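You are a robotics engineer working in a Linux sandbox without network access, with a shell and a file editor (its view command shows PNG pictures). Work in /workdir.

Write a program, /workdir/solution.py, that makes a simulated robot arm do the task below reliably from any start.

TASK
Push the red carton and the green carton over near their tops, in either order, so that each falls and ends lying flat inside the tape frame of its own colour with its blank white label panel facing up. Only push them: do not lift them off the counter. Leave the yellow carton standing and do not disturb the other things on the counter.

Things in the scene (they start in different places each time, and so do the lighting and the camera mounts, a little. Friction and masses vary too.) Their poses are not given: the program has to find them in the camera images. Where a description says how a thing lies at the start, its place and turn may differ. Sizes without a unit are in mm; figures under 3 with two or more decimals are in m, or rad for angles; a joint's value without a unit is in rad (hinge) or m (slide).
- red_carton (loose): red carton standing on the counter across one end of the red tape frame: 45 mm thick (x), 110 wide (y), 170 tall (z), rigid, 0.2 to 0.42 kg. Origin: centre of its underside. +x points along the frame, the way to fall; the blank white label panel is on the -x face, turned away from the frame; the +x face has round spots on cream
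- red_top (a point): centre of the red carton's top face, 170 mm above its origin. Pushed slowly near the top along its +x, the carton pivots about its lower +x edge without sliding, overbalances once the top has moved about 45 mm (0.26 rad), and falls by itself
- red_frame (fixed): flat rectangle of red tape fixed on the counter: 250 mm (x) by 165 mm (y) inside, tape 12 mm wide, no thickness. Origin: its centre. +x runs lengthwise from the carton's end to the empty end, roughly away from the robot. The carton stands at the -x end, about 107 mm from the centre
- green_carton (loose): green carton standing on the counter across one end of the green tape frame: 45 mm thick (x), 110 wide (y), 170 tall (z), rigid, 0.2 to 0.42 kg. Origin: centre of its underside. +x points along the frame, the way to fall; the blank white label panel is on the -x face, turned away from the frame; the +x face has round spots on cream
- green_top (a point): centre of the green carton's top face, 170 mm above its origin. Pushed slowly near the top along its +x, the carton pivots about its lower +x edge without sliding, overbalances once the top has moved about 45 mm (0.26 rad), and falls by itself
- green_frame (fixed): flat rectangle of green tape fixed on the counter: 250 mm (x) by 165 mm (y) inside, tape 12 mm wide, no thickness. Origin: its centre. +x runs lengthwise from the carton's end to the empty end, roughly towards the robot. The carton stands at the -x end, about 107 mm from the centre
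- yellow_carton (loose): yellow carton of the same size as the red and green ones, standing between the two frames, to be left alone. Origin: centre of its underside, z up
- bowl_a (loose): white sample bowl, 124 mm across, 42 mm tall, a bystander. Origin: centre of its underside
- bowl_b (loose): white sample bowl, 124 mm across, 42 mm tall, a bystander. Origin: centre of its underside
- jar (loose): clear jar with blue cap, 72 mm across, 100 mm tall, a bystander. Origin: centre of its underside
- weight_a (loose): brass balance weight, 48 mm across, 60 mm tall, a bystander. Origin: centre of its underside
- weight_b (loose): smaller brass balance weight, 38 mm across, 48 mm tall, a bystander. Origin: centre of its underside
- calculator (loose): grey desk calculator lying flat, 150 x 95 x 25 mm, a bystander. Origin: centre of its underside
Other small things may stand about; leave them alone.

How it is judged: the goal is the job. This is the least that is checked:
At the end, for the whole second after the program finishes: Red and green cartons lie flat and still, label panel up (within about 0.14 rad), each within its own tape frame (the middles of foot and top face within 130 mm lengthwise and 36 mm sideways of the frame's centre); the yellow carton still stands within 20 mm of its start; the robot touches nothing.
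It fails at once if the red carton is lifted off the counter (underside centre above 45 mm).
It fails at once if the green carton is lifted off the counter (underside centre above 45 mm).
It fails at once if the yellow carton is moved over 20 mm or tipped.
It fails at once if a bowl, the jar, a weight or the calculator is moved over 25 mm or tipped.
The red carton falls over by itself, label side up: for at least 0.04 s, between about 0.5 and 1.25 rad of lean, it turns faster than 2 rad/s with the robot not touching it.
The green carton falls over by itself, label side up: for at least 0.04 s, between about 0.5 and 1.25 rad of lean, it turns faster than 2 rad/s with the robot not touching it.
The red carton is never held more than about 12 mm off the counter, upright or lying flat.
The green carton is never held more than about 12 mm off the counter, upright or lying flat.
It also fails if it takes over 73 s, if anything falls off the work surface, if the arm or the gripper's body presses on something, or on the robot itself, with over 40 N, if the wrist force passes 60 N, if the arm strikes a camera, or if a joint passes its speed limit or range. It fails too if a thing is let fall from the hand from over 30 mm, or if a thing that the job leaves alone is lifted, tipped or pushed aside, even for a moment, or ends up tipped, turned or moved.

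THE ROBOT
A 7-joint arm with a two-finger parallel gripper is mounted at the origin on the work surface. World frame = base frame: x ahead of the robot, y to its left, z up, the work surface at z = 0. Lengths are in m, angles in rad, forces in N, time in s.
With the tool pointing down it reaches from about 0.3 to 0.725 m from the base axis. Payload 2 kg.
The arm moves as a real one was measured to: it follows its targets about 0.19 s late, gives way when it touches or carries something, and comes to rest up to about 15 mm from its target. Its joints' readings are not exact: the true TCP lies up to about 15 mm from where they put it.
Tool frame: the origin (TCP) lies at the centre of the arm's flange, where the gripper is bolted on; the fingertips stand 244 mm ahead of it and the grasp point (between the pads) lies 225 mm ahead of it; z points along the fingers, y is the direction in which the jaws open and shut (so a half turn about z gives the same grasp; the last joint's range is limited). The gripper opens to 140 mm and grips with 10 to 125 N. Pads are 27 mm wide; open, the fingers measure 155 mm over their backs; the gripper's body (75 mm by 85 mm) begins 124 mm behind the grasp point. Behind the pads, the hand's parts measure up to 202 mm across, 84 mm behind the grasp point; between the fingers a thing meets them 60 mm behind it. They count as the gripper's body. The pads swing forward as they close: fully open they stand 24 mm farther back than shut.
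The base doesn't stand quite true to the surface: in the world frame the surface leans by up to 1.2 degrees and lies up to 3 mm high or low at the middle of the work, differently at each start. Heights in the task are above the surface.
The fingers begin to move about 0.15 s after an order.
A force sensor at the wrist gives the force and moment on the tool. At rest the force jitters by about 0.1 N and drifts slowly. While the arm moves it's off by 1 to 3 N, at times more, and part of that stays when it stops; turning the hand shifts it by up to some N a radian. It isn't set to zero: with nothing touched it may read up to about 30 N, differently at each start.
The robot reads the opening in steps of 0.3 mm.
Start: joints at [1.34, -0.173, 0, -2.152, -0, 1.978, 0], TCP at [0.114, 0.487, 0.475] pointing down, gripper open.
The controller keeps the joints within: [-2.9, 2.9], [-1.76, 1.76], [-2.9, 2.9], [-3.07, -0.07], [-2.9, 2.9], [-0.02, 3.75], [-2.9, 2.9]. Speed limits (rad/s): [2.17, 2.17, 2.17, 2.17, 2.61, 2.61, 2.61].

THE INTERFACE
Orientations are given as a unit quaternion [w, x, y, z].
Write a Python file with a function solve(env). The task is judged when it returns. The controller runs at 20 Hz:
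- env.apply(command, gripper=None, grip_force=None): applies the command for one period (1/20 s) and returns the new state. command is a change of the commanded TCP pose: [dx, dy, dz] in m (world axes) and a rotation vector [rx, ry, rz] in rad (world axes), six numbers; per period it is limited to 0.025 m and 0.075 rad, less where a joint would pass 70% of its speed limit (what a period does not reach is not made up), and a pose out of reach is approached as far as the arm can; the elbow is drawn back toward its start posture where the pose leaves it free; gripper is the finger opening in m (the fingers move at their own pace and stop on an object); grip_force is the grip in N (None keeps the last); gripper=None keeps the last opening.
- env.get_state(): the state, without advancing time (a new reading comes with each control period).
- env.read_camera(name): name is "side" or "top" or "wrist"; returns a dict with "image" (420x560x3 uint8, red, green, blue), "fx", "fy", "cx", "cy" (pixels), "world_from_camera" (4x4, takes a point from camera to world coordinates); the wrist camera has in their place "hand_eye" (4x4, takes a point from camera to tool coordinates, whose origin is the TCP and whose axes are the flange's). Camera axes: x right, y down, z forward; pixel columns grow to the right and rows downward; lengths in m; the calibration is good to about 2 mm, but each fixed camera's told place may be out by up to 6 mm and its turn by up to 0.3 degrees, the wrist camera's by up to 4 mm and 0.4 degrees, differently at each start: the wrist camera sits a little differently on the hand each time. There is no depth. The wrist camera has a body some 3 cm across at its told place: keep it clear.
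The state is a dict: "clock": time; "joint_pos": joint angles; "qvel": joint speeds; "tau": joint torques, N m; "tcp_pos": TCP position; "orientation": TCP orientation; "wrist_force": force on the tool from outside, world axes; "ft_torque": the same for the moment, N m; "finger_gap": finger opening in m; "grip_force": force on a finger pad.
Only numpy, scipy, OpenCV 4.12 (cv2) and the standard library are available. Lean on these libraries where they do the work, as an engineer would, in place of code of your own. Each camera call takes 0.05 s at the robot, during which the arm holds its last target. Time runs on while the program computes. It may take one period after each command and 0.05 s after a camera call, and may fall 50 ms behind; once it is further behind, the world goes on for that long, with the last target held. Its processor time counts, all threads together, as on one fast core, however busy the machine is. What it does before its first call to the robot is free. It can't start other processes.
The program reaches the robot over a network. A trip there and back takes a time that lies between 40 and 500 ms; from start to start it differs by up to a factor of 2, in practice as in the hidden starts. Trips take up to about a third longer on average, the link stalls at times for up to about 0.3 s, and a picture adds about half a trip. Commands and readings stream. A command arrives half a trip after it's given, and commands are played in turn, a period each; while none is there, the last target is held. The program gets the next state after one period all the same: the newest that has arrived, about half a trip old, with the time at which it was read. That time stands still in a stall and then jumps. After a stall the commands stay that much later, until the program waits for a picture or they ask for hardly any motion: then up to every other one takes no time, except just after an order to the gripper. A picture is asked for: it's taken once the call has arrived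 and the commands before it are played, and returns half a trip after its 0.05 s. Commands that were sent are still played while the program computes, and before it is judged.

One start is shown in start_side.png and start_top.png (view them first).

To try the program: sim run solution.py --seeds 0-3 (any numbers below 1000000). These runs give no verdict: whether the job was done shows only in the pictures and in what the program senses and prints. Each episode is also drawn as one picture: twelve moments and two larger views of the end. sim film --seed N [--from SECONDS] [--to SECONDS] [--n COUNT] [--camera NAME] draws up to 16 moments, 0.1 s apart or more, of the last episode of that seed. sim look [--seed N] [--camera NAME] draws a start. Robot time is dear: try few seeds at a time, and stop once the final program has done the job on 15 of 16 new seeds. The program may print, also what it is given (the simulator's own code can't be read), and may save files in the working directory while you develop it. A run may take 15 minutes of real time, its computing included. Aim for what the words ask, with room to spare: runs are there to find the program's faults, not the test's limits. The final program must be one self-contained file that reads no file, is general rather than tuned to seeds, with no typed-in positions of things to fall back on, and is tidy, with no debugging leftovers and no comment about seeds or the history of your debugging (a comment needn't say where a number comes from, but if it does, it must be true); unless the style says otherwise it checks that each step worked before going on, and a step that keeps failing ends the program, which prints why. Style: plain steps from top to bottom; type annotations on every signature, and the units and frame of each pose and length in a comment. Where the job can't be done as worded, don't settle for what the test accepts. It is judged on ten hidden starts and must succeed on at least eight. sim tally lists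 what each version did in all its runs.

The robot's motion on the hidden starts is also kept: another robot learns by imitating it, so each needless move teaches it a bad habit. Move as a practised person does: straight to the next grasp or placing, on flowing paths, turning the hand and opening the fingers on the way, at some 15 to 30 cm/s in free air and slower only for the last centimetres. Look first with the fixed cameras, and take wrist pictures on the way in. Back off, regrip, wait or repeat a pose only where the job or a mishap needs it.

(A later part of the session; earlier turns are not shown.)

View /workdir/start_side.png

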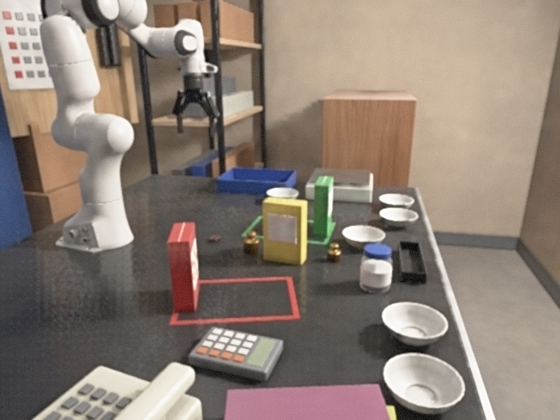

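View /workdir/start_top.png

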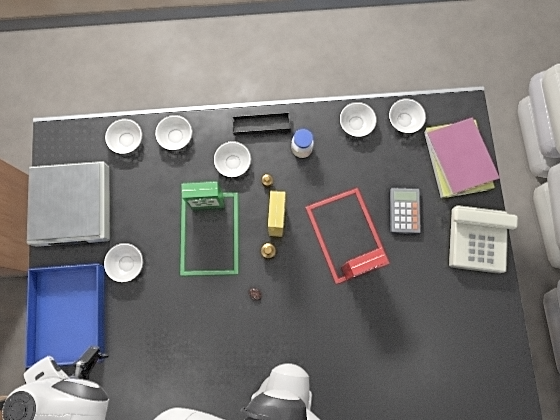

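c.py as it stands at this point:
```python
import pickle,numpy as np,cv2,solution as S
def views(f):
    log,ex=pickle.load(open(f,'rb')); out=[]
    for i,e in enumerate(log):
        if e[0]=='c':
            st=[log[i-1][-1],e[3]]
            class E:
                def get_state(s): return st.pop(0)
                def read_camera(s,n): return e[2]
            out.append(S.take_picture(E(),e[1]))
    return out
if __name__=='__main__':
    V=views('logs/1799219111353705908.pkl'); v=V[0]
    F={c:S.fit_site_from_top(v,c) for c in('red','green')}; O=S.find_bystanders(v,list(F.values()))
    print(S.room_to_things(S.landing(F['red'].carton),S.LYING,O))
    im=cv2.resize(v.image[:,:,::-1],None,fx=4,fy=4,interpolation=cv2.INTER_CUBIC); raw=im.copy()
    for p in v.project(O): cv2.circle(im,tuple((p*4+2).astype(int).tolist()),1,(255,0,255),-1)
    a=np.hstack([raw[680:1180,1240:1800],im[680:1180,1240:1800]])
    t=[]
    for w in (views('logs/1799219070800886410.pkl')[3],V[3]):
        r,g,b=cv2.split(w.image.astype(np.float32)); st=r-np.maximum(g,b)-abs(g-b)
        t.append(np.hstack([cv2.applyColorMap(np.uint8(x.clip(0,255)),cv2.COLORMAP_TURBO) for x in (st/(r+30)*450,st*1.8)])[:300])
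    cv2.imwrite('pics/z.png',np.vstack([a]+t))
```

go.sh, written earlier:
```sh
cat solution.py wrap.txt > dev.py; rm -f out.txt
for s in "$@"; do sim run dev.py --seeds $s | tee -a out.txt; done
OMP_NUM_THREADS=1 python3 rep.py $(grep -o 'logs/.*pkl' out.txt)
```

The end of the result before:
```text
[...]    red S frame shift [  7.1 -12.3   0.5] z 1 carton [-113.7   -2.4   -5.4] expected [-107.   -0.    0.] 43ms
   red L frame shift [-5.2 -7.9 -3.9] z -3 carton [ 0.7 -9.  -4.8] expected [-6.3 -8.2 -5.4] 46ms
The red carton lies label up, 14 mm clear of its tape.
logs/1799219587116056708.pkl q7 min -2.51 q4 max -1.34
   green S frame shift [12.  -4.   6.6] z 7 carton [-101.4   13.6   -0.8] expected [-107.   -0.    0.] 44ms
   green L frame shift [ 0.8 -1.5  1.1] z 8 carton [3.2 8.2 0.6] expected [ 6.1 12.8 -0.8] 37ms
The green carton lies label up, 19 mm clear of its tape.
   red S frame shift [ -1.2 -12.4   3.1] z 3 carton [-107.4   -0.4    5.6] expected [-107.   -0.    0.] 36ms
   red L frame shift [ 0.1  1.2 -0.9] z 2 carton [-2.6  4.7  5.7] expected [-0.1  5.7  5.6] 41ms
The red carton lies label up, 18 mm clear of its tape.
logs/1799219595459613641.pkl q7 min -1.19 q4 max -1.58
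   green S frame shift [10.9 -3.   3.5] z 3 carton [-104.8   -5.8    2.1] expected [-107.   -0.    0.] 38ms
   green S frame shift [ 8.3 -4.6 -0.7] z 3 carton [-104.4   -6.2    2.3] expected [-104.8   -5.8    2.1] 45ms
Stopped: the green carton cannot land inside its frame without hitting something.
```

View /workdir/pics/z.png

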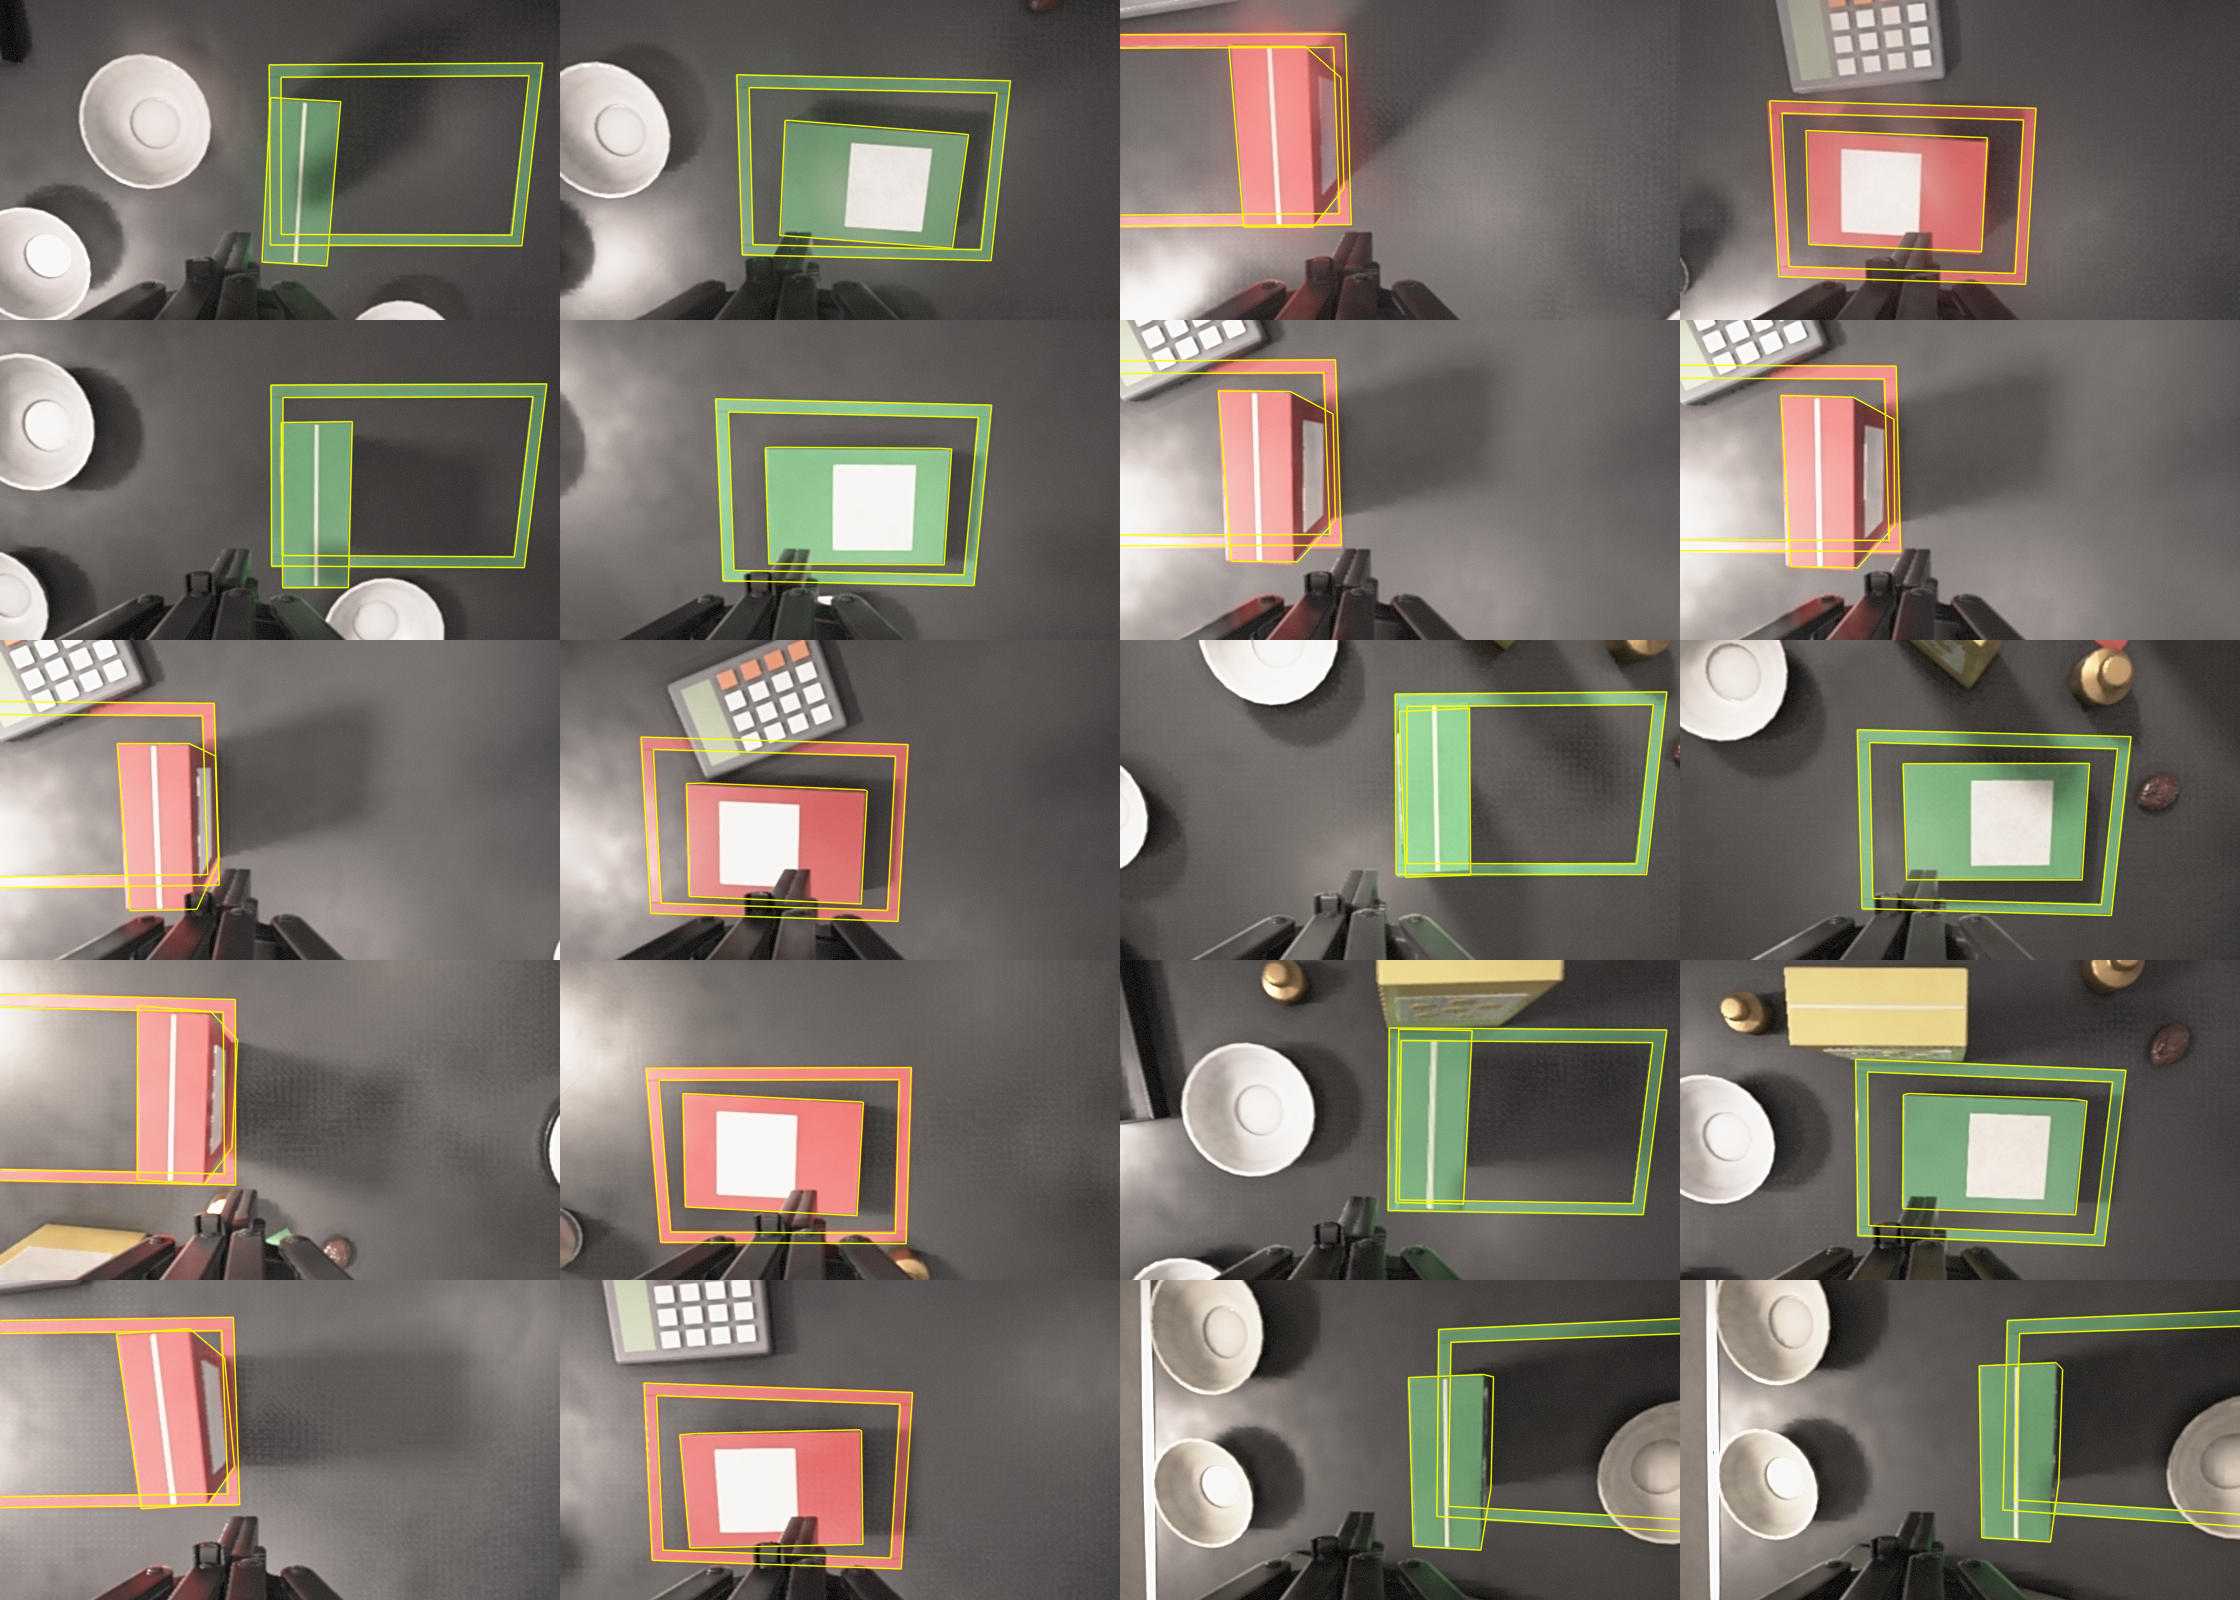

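```bash
cd /workdir; md5sum solution.py; bash go.sh 3003 3004 3005 3006 3007 3008 | grep -v -e drawn -e "1 run" -e printed
```

View /workdir/pics/z.png

View /workdir/pics/d.png

```text
1ee550f974cf679d7cdc92330332a542  solution.py
seed 3003: ran (12.89 s, 0.07 s of it while the program computed)
  peaks (forces smoothed over 0.04 s; joint_speed as a share of its limit): {'wrist_N': 1.66, 'joint_speed': 0.31}
    The red carton lies label up, 22 mm clear of its tape.
    The green carton lies label up, 20 mm clear of its tape.
    logs/1799219625780800343.pkl
seed 3004: ran (23.28 s, 0.17 s of it while the program computed)
  peaks (forces smoothed over 0.04 s; joint_speed as a share of its limit): {'wrist_N': 1.67, 'joint_speed': 0.45}
    The red carton's landing has -9 mm of room: sliding it first.
    The red carton lies label up, 21 mm clear of its tape.
    The green carton lies label up, 27 mm clear of its tape.
    logs/1799219649169738545.pkl
seed 3005: ran (24.07 s, 0.19 s of it while the program computed)
  peaks (forces smoothed over 0.04 s; joint_speed as a share of its limit): {'wrist_N': 1.96, 'joint_speed': 0.58}
    The green carton lies label up, 18 mm clear of its tape.
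    The red carton's landing has -23 mm of room: sliding it first.
    The red carton lies label up, 11 mm clear of its tape.
    logs/1799219673278521170.pkl
seed 3006: ran (14.28 s, 0.08 s of it while the program computed)
  peaks (forces smoothed over 0.04 s; joint_speed as a share of its limit): {'wrist_N': 1.63, 'joint_speed': 0.35}
    The green carton lies label up, 15 mm clear of its tape.
    The red carton lies label up, 26 mm clear of its tape.
    logs/1799219689299934864.pkl
seed 3007: ran (15.47 s, 0.07 s of it while the program computed)
  peaks (forces smoothed over 0.04 s; joint_speed as a share of its limit): {'wrist_N': 1.58, 'joint_speed': 0.33}
    The green carton lies label up, 19 mm clear of its tape.
    The red carton lies label up, 17 mm clear of its tape.
    logs/1799219705370783361.pkl
seed 3008: ran (5.76 s, 0.17 s of it while the program computed)
  peaks (forces smoothed over 0.04 s; joint_speed as a share of its limit): {'wrist_N': 1.64, 'joint_speed': 0.29}
    Stopped: the red carton cannot land inside its frame without hitting something.
    logs/1799219713377412722.pkl
logs/1799219625780800343.pkl q7 min -1.98 q4 max -1.52
   red S frame shift [6.3 9.4 0.2] z 0 carton [-105.    -4.1    6.4] expected [-107.    0.    0.] 41ms
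   red L frame shift [ 5.1 -6.2 -2.2] z -2 carton [ 5.4 -2.3  3.8] expected [2.3 2.8 6.4] 40ms
The red carton lies label up, 22 mm clear of its tape.
   green S frame shift [ 2.6 -1.6  6.1] z 6 carton [-108.   -12.5    6.2] expected [-107.    0.    0.] 41ms
   green L frame shift [ 2.  -4.  -1.5] z 5 carton [-0.8 -2.4  5.8] expected [-0.7 -5.8  6.2] 51ms
The green carton lies label up, 20 mm clear of its tape.
logs/1799219649169738545.pkl q7 min -1.66 q4 max -1.12
   red S frame shift [  7.1 -12.8   6.8] z 7 carton [-107.3    9.6   -1.5] expected [-107.   -0.    0.] 38ms
   red S frame shift [ 0.9 -0.1  0.4] z 7 carton [-107.3    9.2   -1.6] expected [-107.3    9.6   -1.5] 36ms
The red carton's landing has -9 mm of room: sliding it first.
   red S frame shift [ 1.2 -3.8 -0.9] z 6 carton [-128.7    9.6   -1.5] expected [-130.3    9.5   -1.6] 36ms
   red L frame shift [ 0.1  0.4 -0.2] z 6 carton [-18.7   5.6  -0.4] expected [-21.2   8.   -1.5] 41ms
The red carton lies label up, 21 mm clear of its tape.
   green S frame shift [  2.6 -20.6   3.7] z 4 carton [-96.9  -4.8  -0.5] expected [-107.    0.    0.] 37ms
   green L frame shift [ 1.2 -2.8 -1.1] z 3 carton [ 9.1 -0.5 -0.4] expected [10.6 -5.4 -0.5] 35ms
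The green carton lies label up, 27 mm clear of its tape.
logs/1799219673278521170.pkl q7 min -1.95 q4 max -0.80
   green S frame shift [ 6.3 -1.5  7.1] z 7 carton [-104.1   -0.8    5.7] expected [-107.    0.    0.] 42ms
   green L frame shift [ 3.9 -3.  -1.1] z 6 carton [1.2 5.5 5.3] expected [3.2 5.4 5.7] 33ms
The green carton lies label up, 18 mm clear of its tape.
   red S frame shift [ 6.5 -4.3  4.3] z 4 carton [-100.6   -6.2    2.5] expected [-107.   -0.    0.] 40ms
   red S frame shift [-1.3 -3.5  1.5] z 6 carton [-101.6   -7.3    2.9] expected [-100.6   -6.2    2.5] 45ms
The red carton's landing has -23 mm of room: sliding it first.
   red S frame shift [ 0.4 -0.8 -1.1] z 5 carton [-131.1    7.1   -2.7] expected [-134.1    7.7   -3.1] 38ms
   red L frame shift [-1.8  0.6 -1. ] z 4 carton [-27.1   2.5  -2.8] expected [-23.6   4.2  -2.7] 46ms
The red carton lies label up, 11 mm clear of its tape.
logs/1799219689299934864.pkl q7 min -1.91 q4 max -1.38
   green S frame shift [11.9  2.8  1.8] z 2 carton [-100.6   -9.6   -2.1] expected [-107.    0.    0.] 39ms
   green L frame shift [ 8.  -5.1 -2.5] z -1 carton [  7.3 -11.   -2.2] expected [  6.9 -11.9  -2.1] 37ms
The green carton lies label up, 15 mm clear of its tape.
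   red S frame shift [ 8.3 -3.2  4.5] z 4 carton [-103.7    1.7    2.5] expected [-107.   -0.    0.] 37ms
   red L frame shift [-3.2 -8.  -4.8] z -0 carton [8.2 0.9 0.9] expected [3.8 4.4 2.5] 43ms
The red carton lies label up, 26 mm clear of its tape.
logs/1799219705370783361.pkl q7 min -2.16 q4 max -1.38
   green S frame shift [ 0.5 -7.8 -0.9] z -1 carton [-107.5    2.3    1.5] expected [-107.    0.    0.] 38ms
   green L frame shift [10.8 -5.1 -5.2] z -6 carton [-0.9  7.3  1.9] expected [0.  3.9 1.5] 36ms
The green carton lies label up, 19 mm clear of its tape.
   red S frame shift [  3.7 -15.    7.5] z 8 carton [-106.5    4.7   -4.2] expected [-107.   -0.    0.] 43ms
   red L frame shift [-6.6 -4.8 -6.5] z 1 carton [ 2.4 -7.4 -3.8] expected [ 0.9  0.2 -4.2] 37ms
The red carton lies label up, 17 mm clear of its tape.
logs/1799219713377412722.pkl q7 min -1.27 q4 max -2.15
   red S frame shift [-2.1  4.7  3.2] z 3 carton [-112.6   -2.8   -1.4] expected [-107.   -0.    0.] 40ms
   red S frame shift [ 7.7 -8.8  1.4] z 5 carton [-113.2   -2.4   -0.8] expected [-112.6   -2.8   -1.4] 42ms
Stopped: the red carton cannot land inside its frame without hitting something.
```

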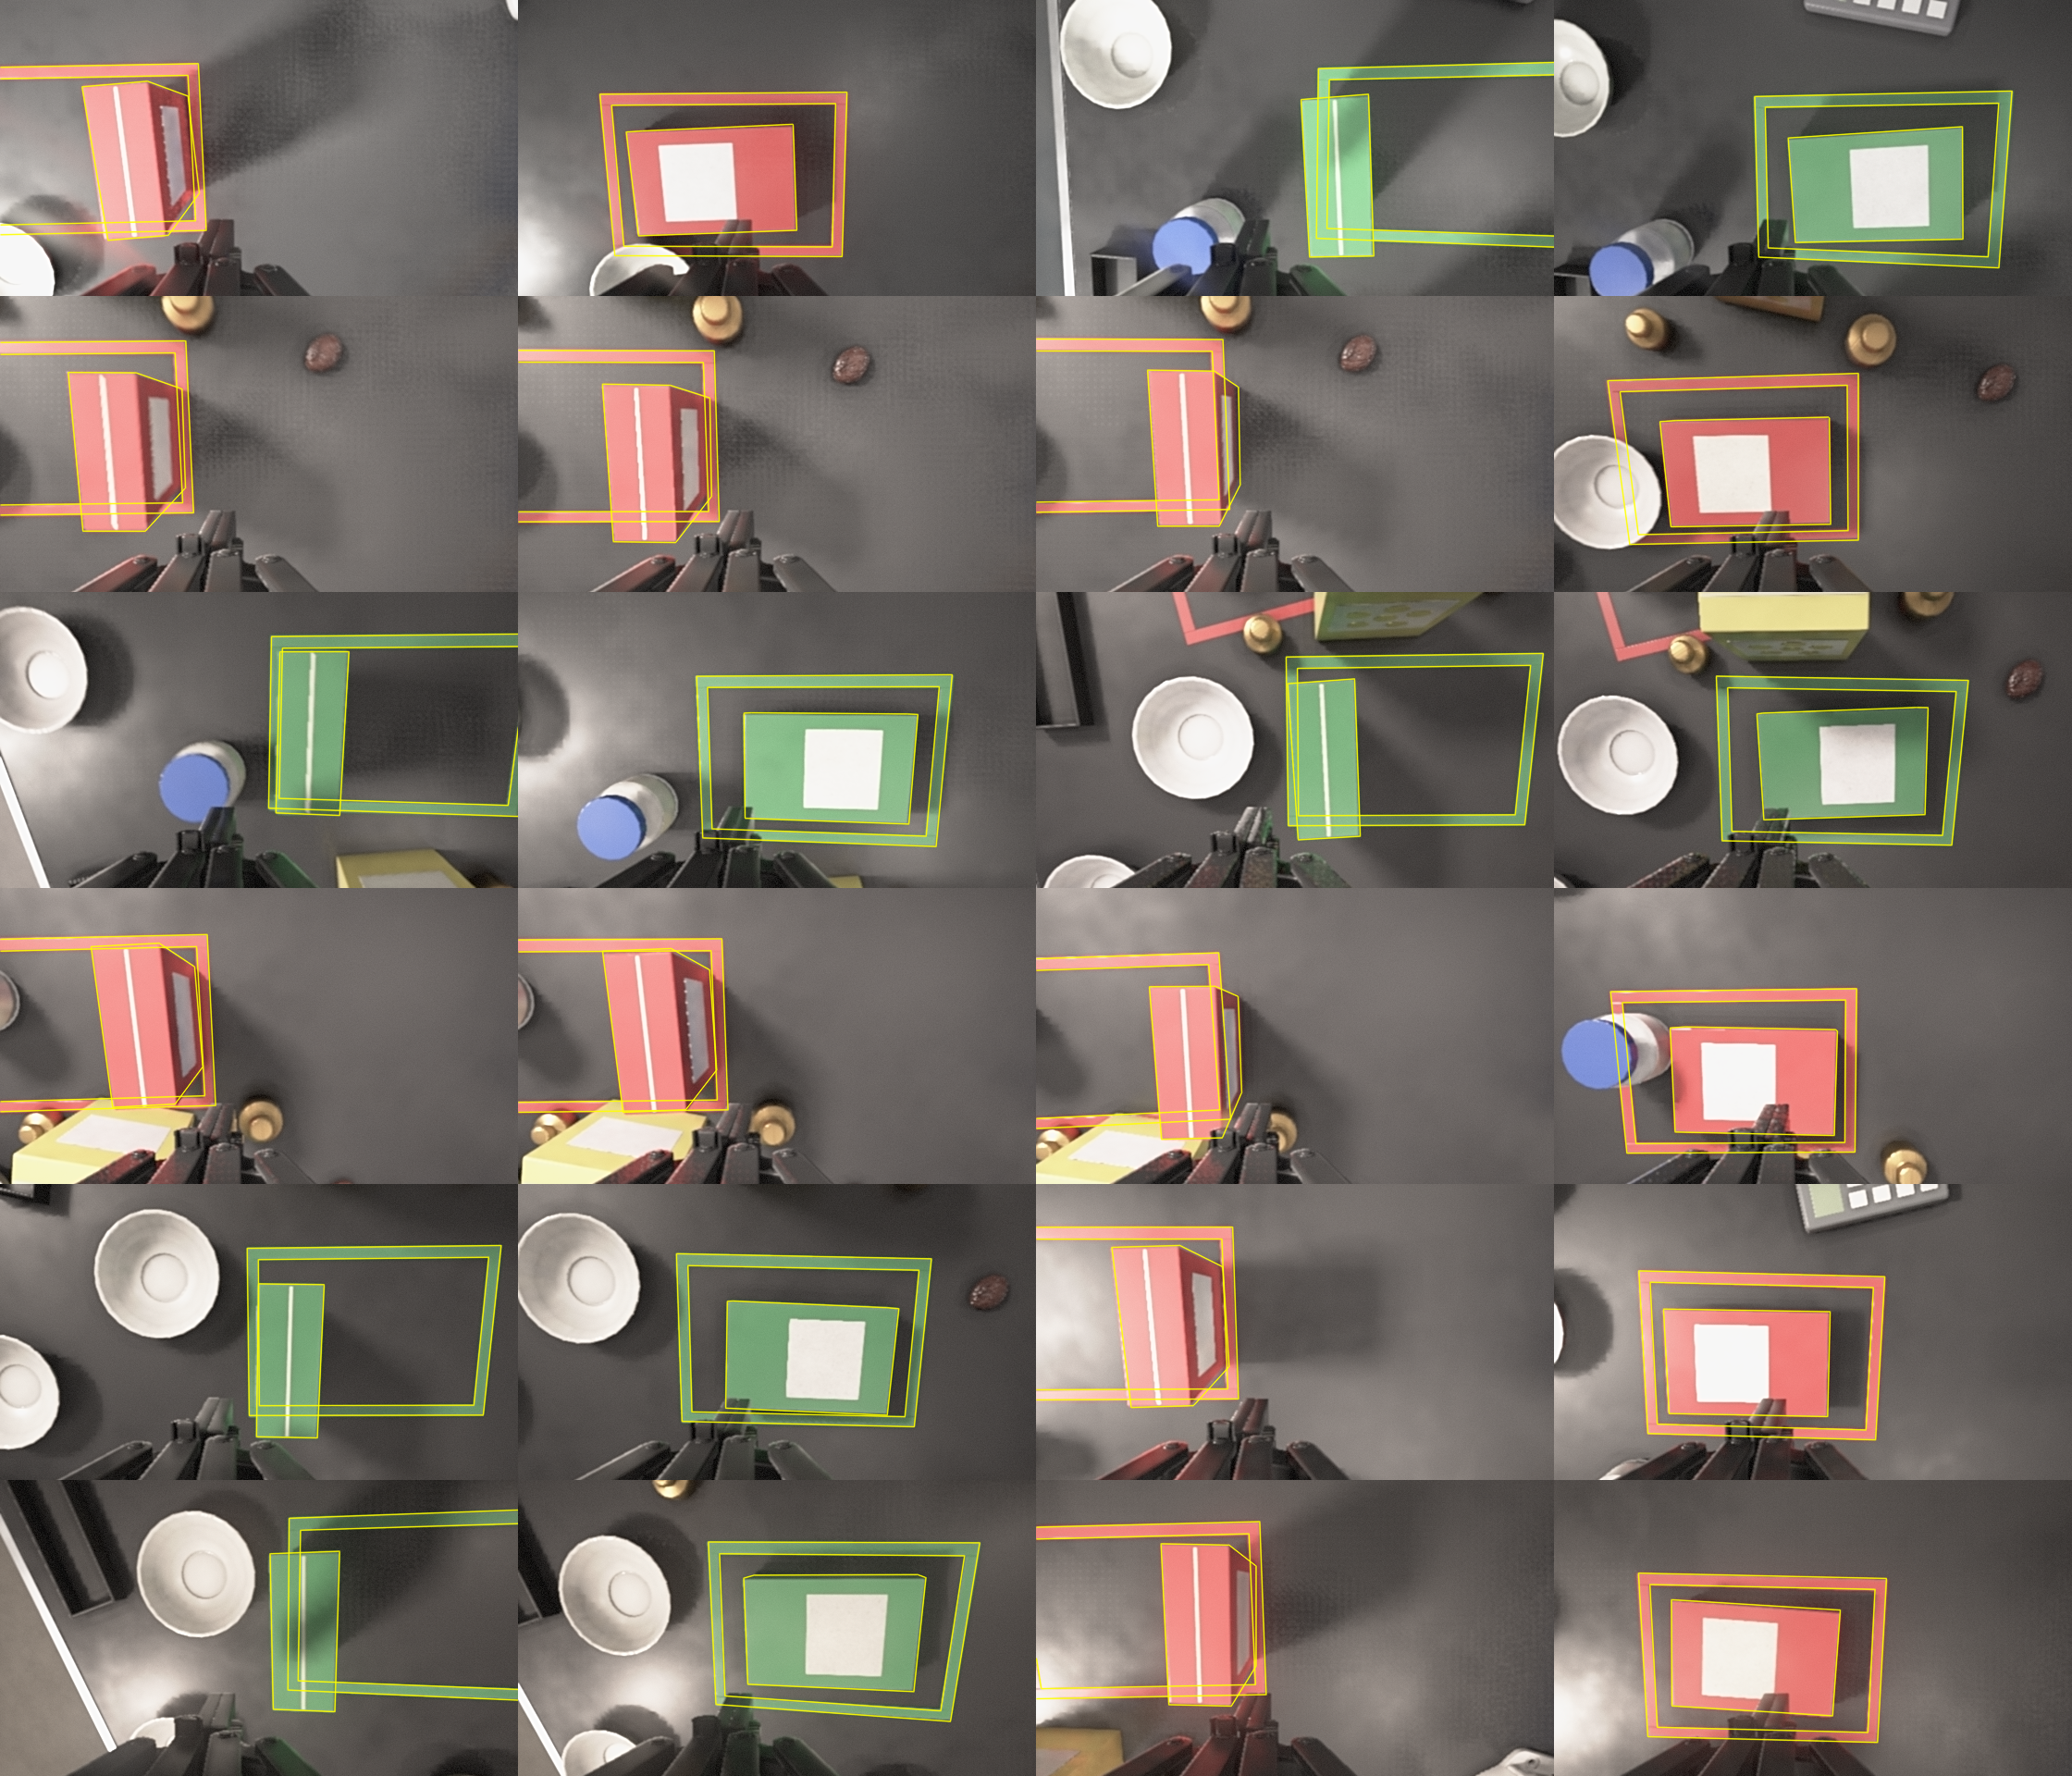

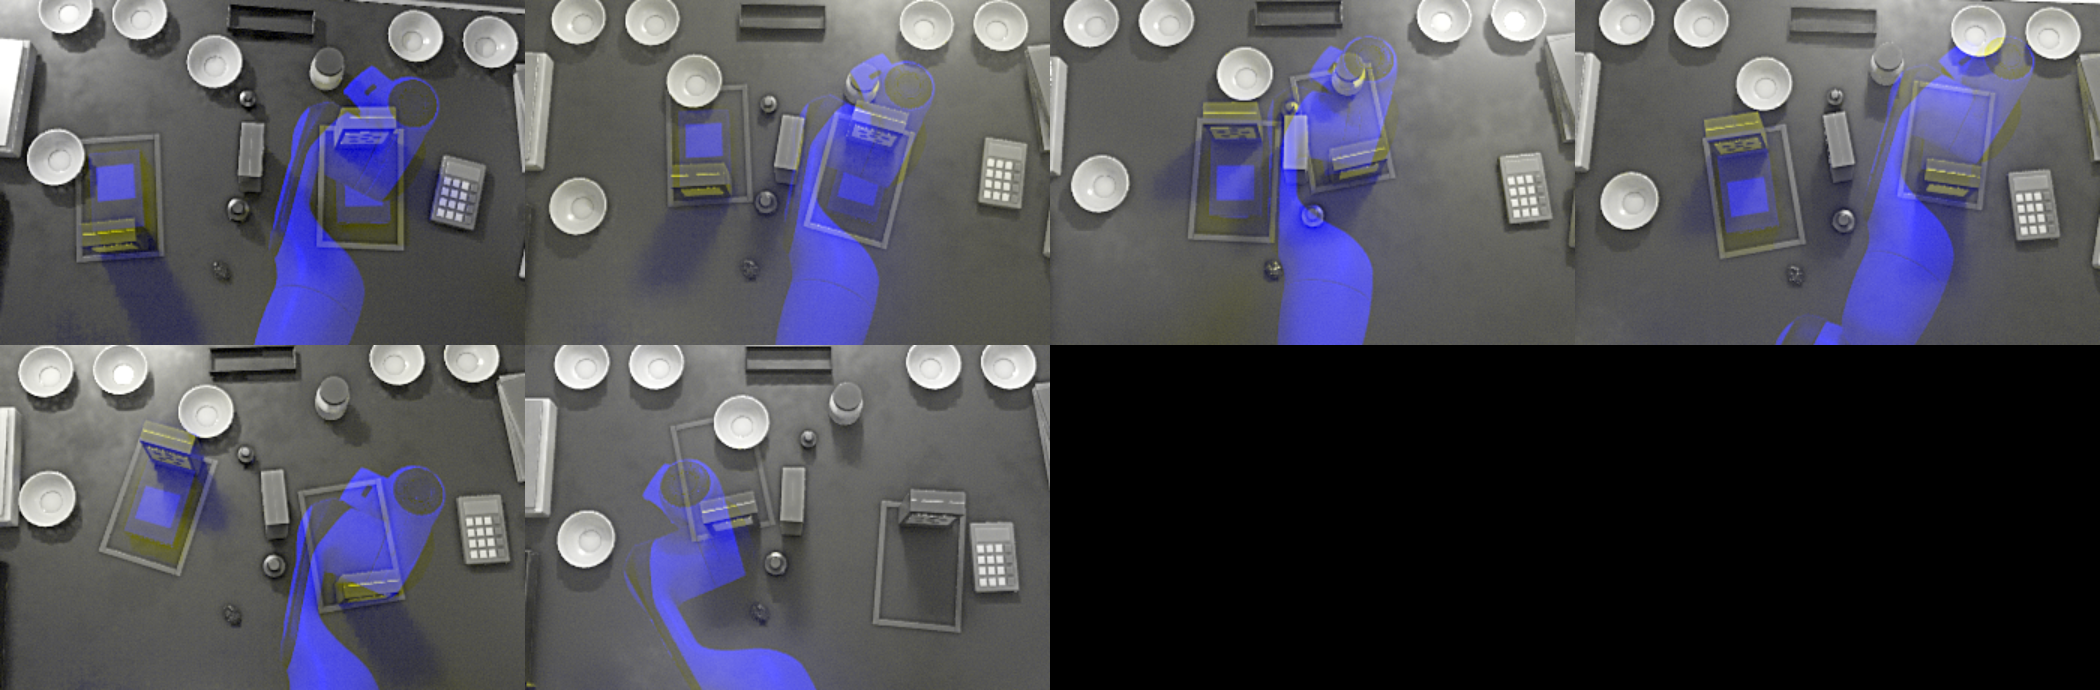

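```bash
cd /workdir; cat > c3.py <<'E'
import c as C,cv2,numpy as np,solution as S,itertools
from scipy.optimize import differential_evolution as de
def top(f,c):
    V=C.views(f); F={k:S.fit_site_from_top(V[0],k) for k in('red','green')}; l=F[c].frame.to_local(S.find_bystanders(V[0],list(F.values())))
    return V,F[c],l[(np.abs(l[:,:2])<[.2,.11]).all(1)]
for f,c in(('logs/1799219713377412722.pkl','red'),('logs/1799219595459613641.pkl','green'),('logs/1799219023345633836.pkl','red')):
    V,g,l=top(f,c); s=S.fit_site_from_wrist(V[2],c,g,S.STANDING,1); th=s.frame.to_world(l)
    r=de(lambda x:-S.landing_margin(s.frame,s.frame.moved(*x),th),[(-.16,-.05),(-.04,.04),(-.3,.3)],seed=0)
    print('now %.1f planned %.1f best anywhere %.1f'%(S.landing_margin(s.frame,s.carton,th)*1e3,S.landing_margin(s.frame,S.best_slide(s,th),th)*1e3,-r.fun*1e3),r.x)
t=[]
for f,c,i,x in(('logs/1799219649169738545.pkl','red',4,-.02),('logs/1799219673278521170.pkl','red',6,-.025),('logs/1799219558697575722.pkl','red',6,-.01),('logs/1799218679837159990.pkl','red',4,-.025),('logs/1799219014571905942.pkl','green',5,-.025),('logs/1799218580558753153.pkl','green',4,-.03)):
    V,g,l=top(f,c); v=V[i]; s=S.fit_site_from_wrist(v,c,S.Site(g.frame,g.frame.moved(x)),S.LYING,1)
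    print('mapped gap %.1f'%(S.room_to_things(s.carton,S.LYING,s.frame.to_world(l))*1e3))
    im=v.image[:,:,::-1].copy()
    for p in v.project(s.frame.to_world(l)): cv2.circle(im,tuple(np.round(p).astype(int).tolist()),0,(255,0,255),-1)
    t.append(cv2.resize(im[40:320,:380] if c=='red' else im[40:320,180:],None,fx=1.8,fy=1.8))
cv2.imwrite('pics/z.png',np.vstack([np.hstack(t[:3]),np.hstack(t[3:])]))
E
python3 c3.py
```

View /workdir/pics/z.png

```text
now -28.3 planned -0.9 best anywhere 1.8 [-1.45649855e-01  2.56503062e-02 -6.24811268e-06]
now -54.9 planned -23.4 best anywhere -13.9 [-0.15999584  0.03976576 -0.02547351]
now -34.8 planned 1.6 best anywhere 3.0 [-1.44488981e-01  2.44837986e-02  3.76764506e-05]
mapped gap 10.4
mapped gap 11.8
mapped gap 2.8
mapped gap 8.1
mapped gap 4.2
mapped gap 8.1
```

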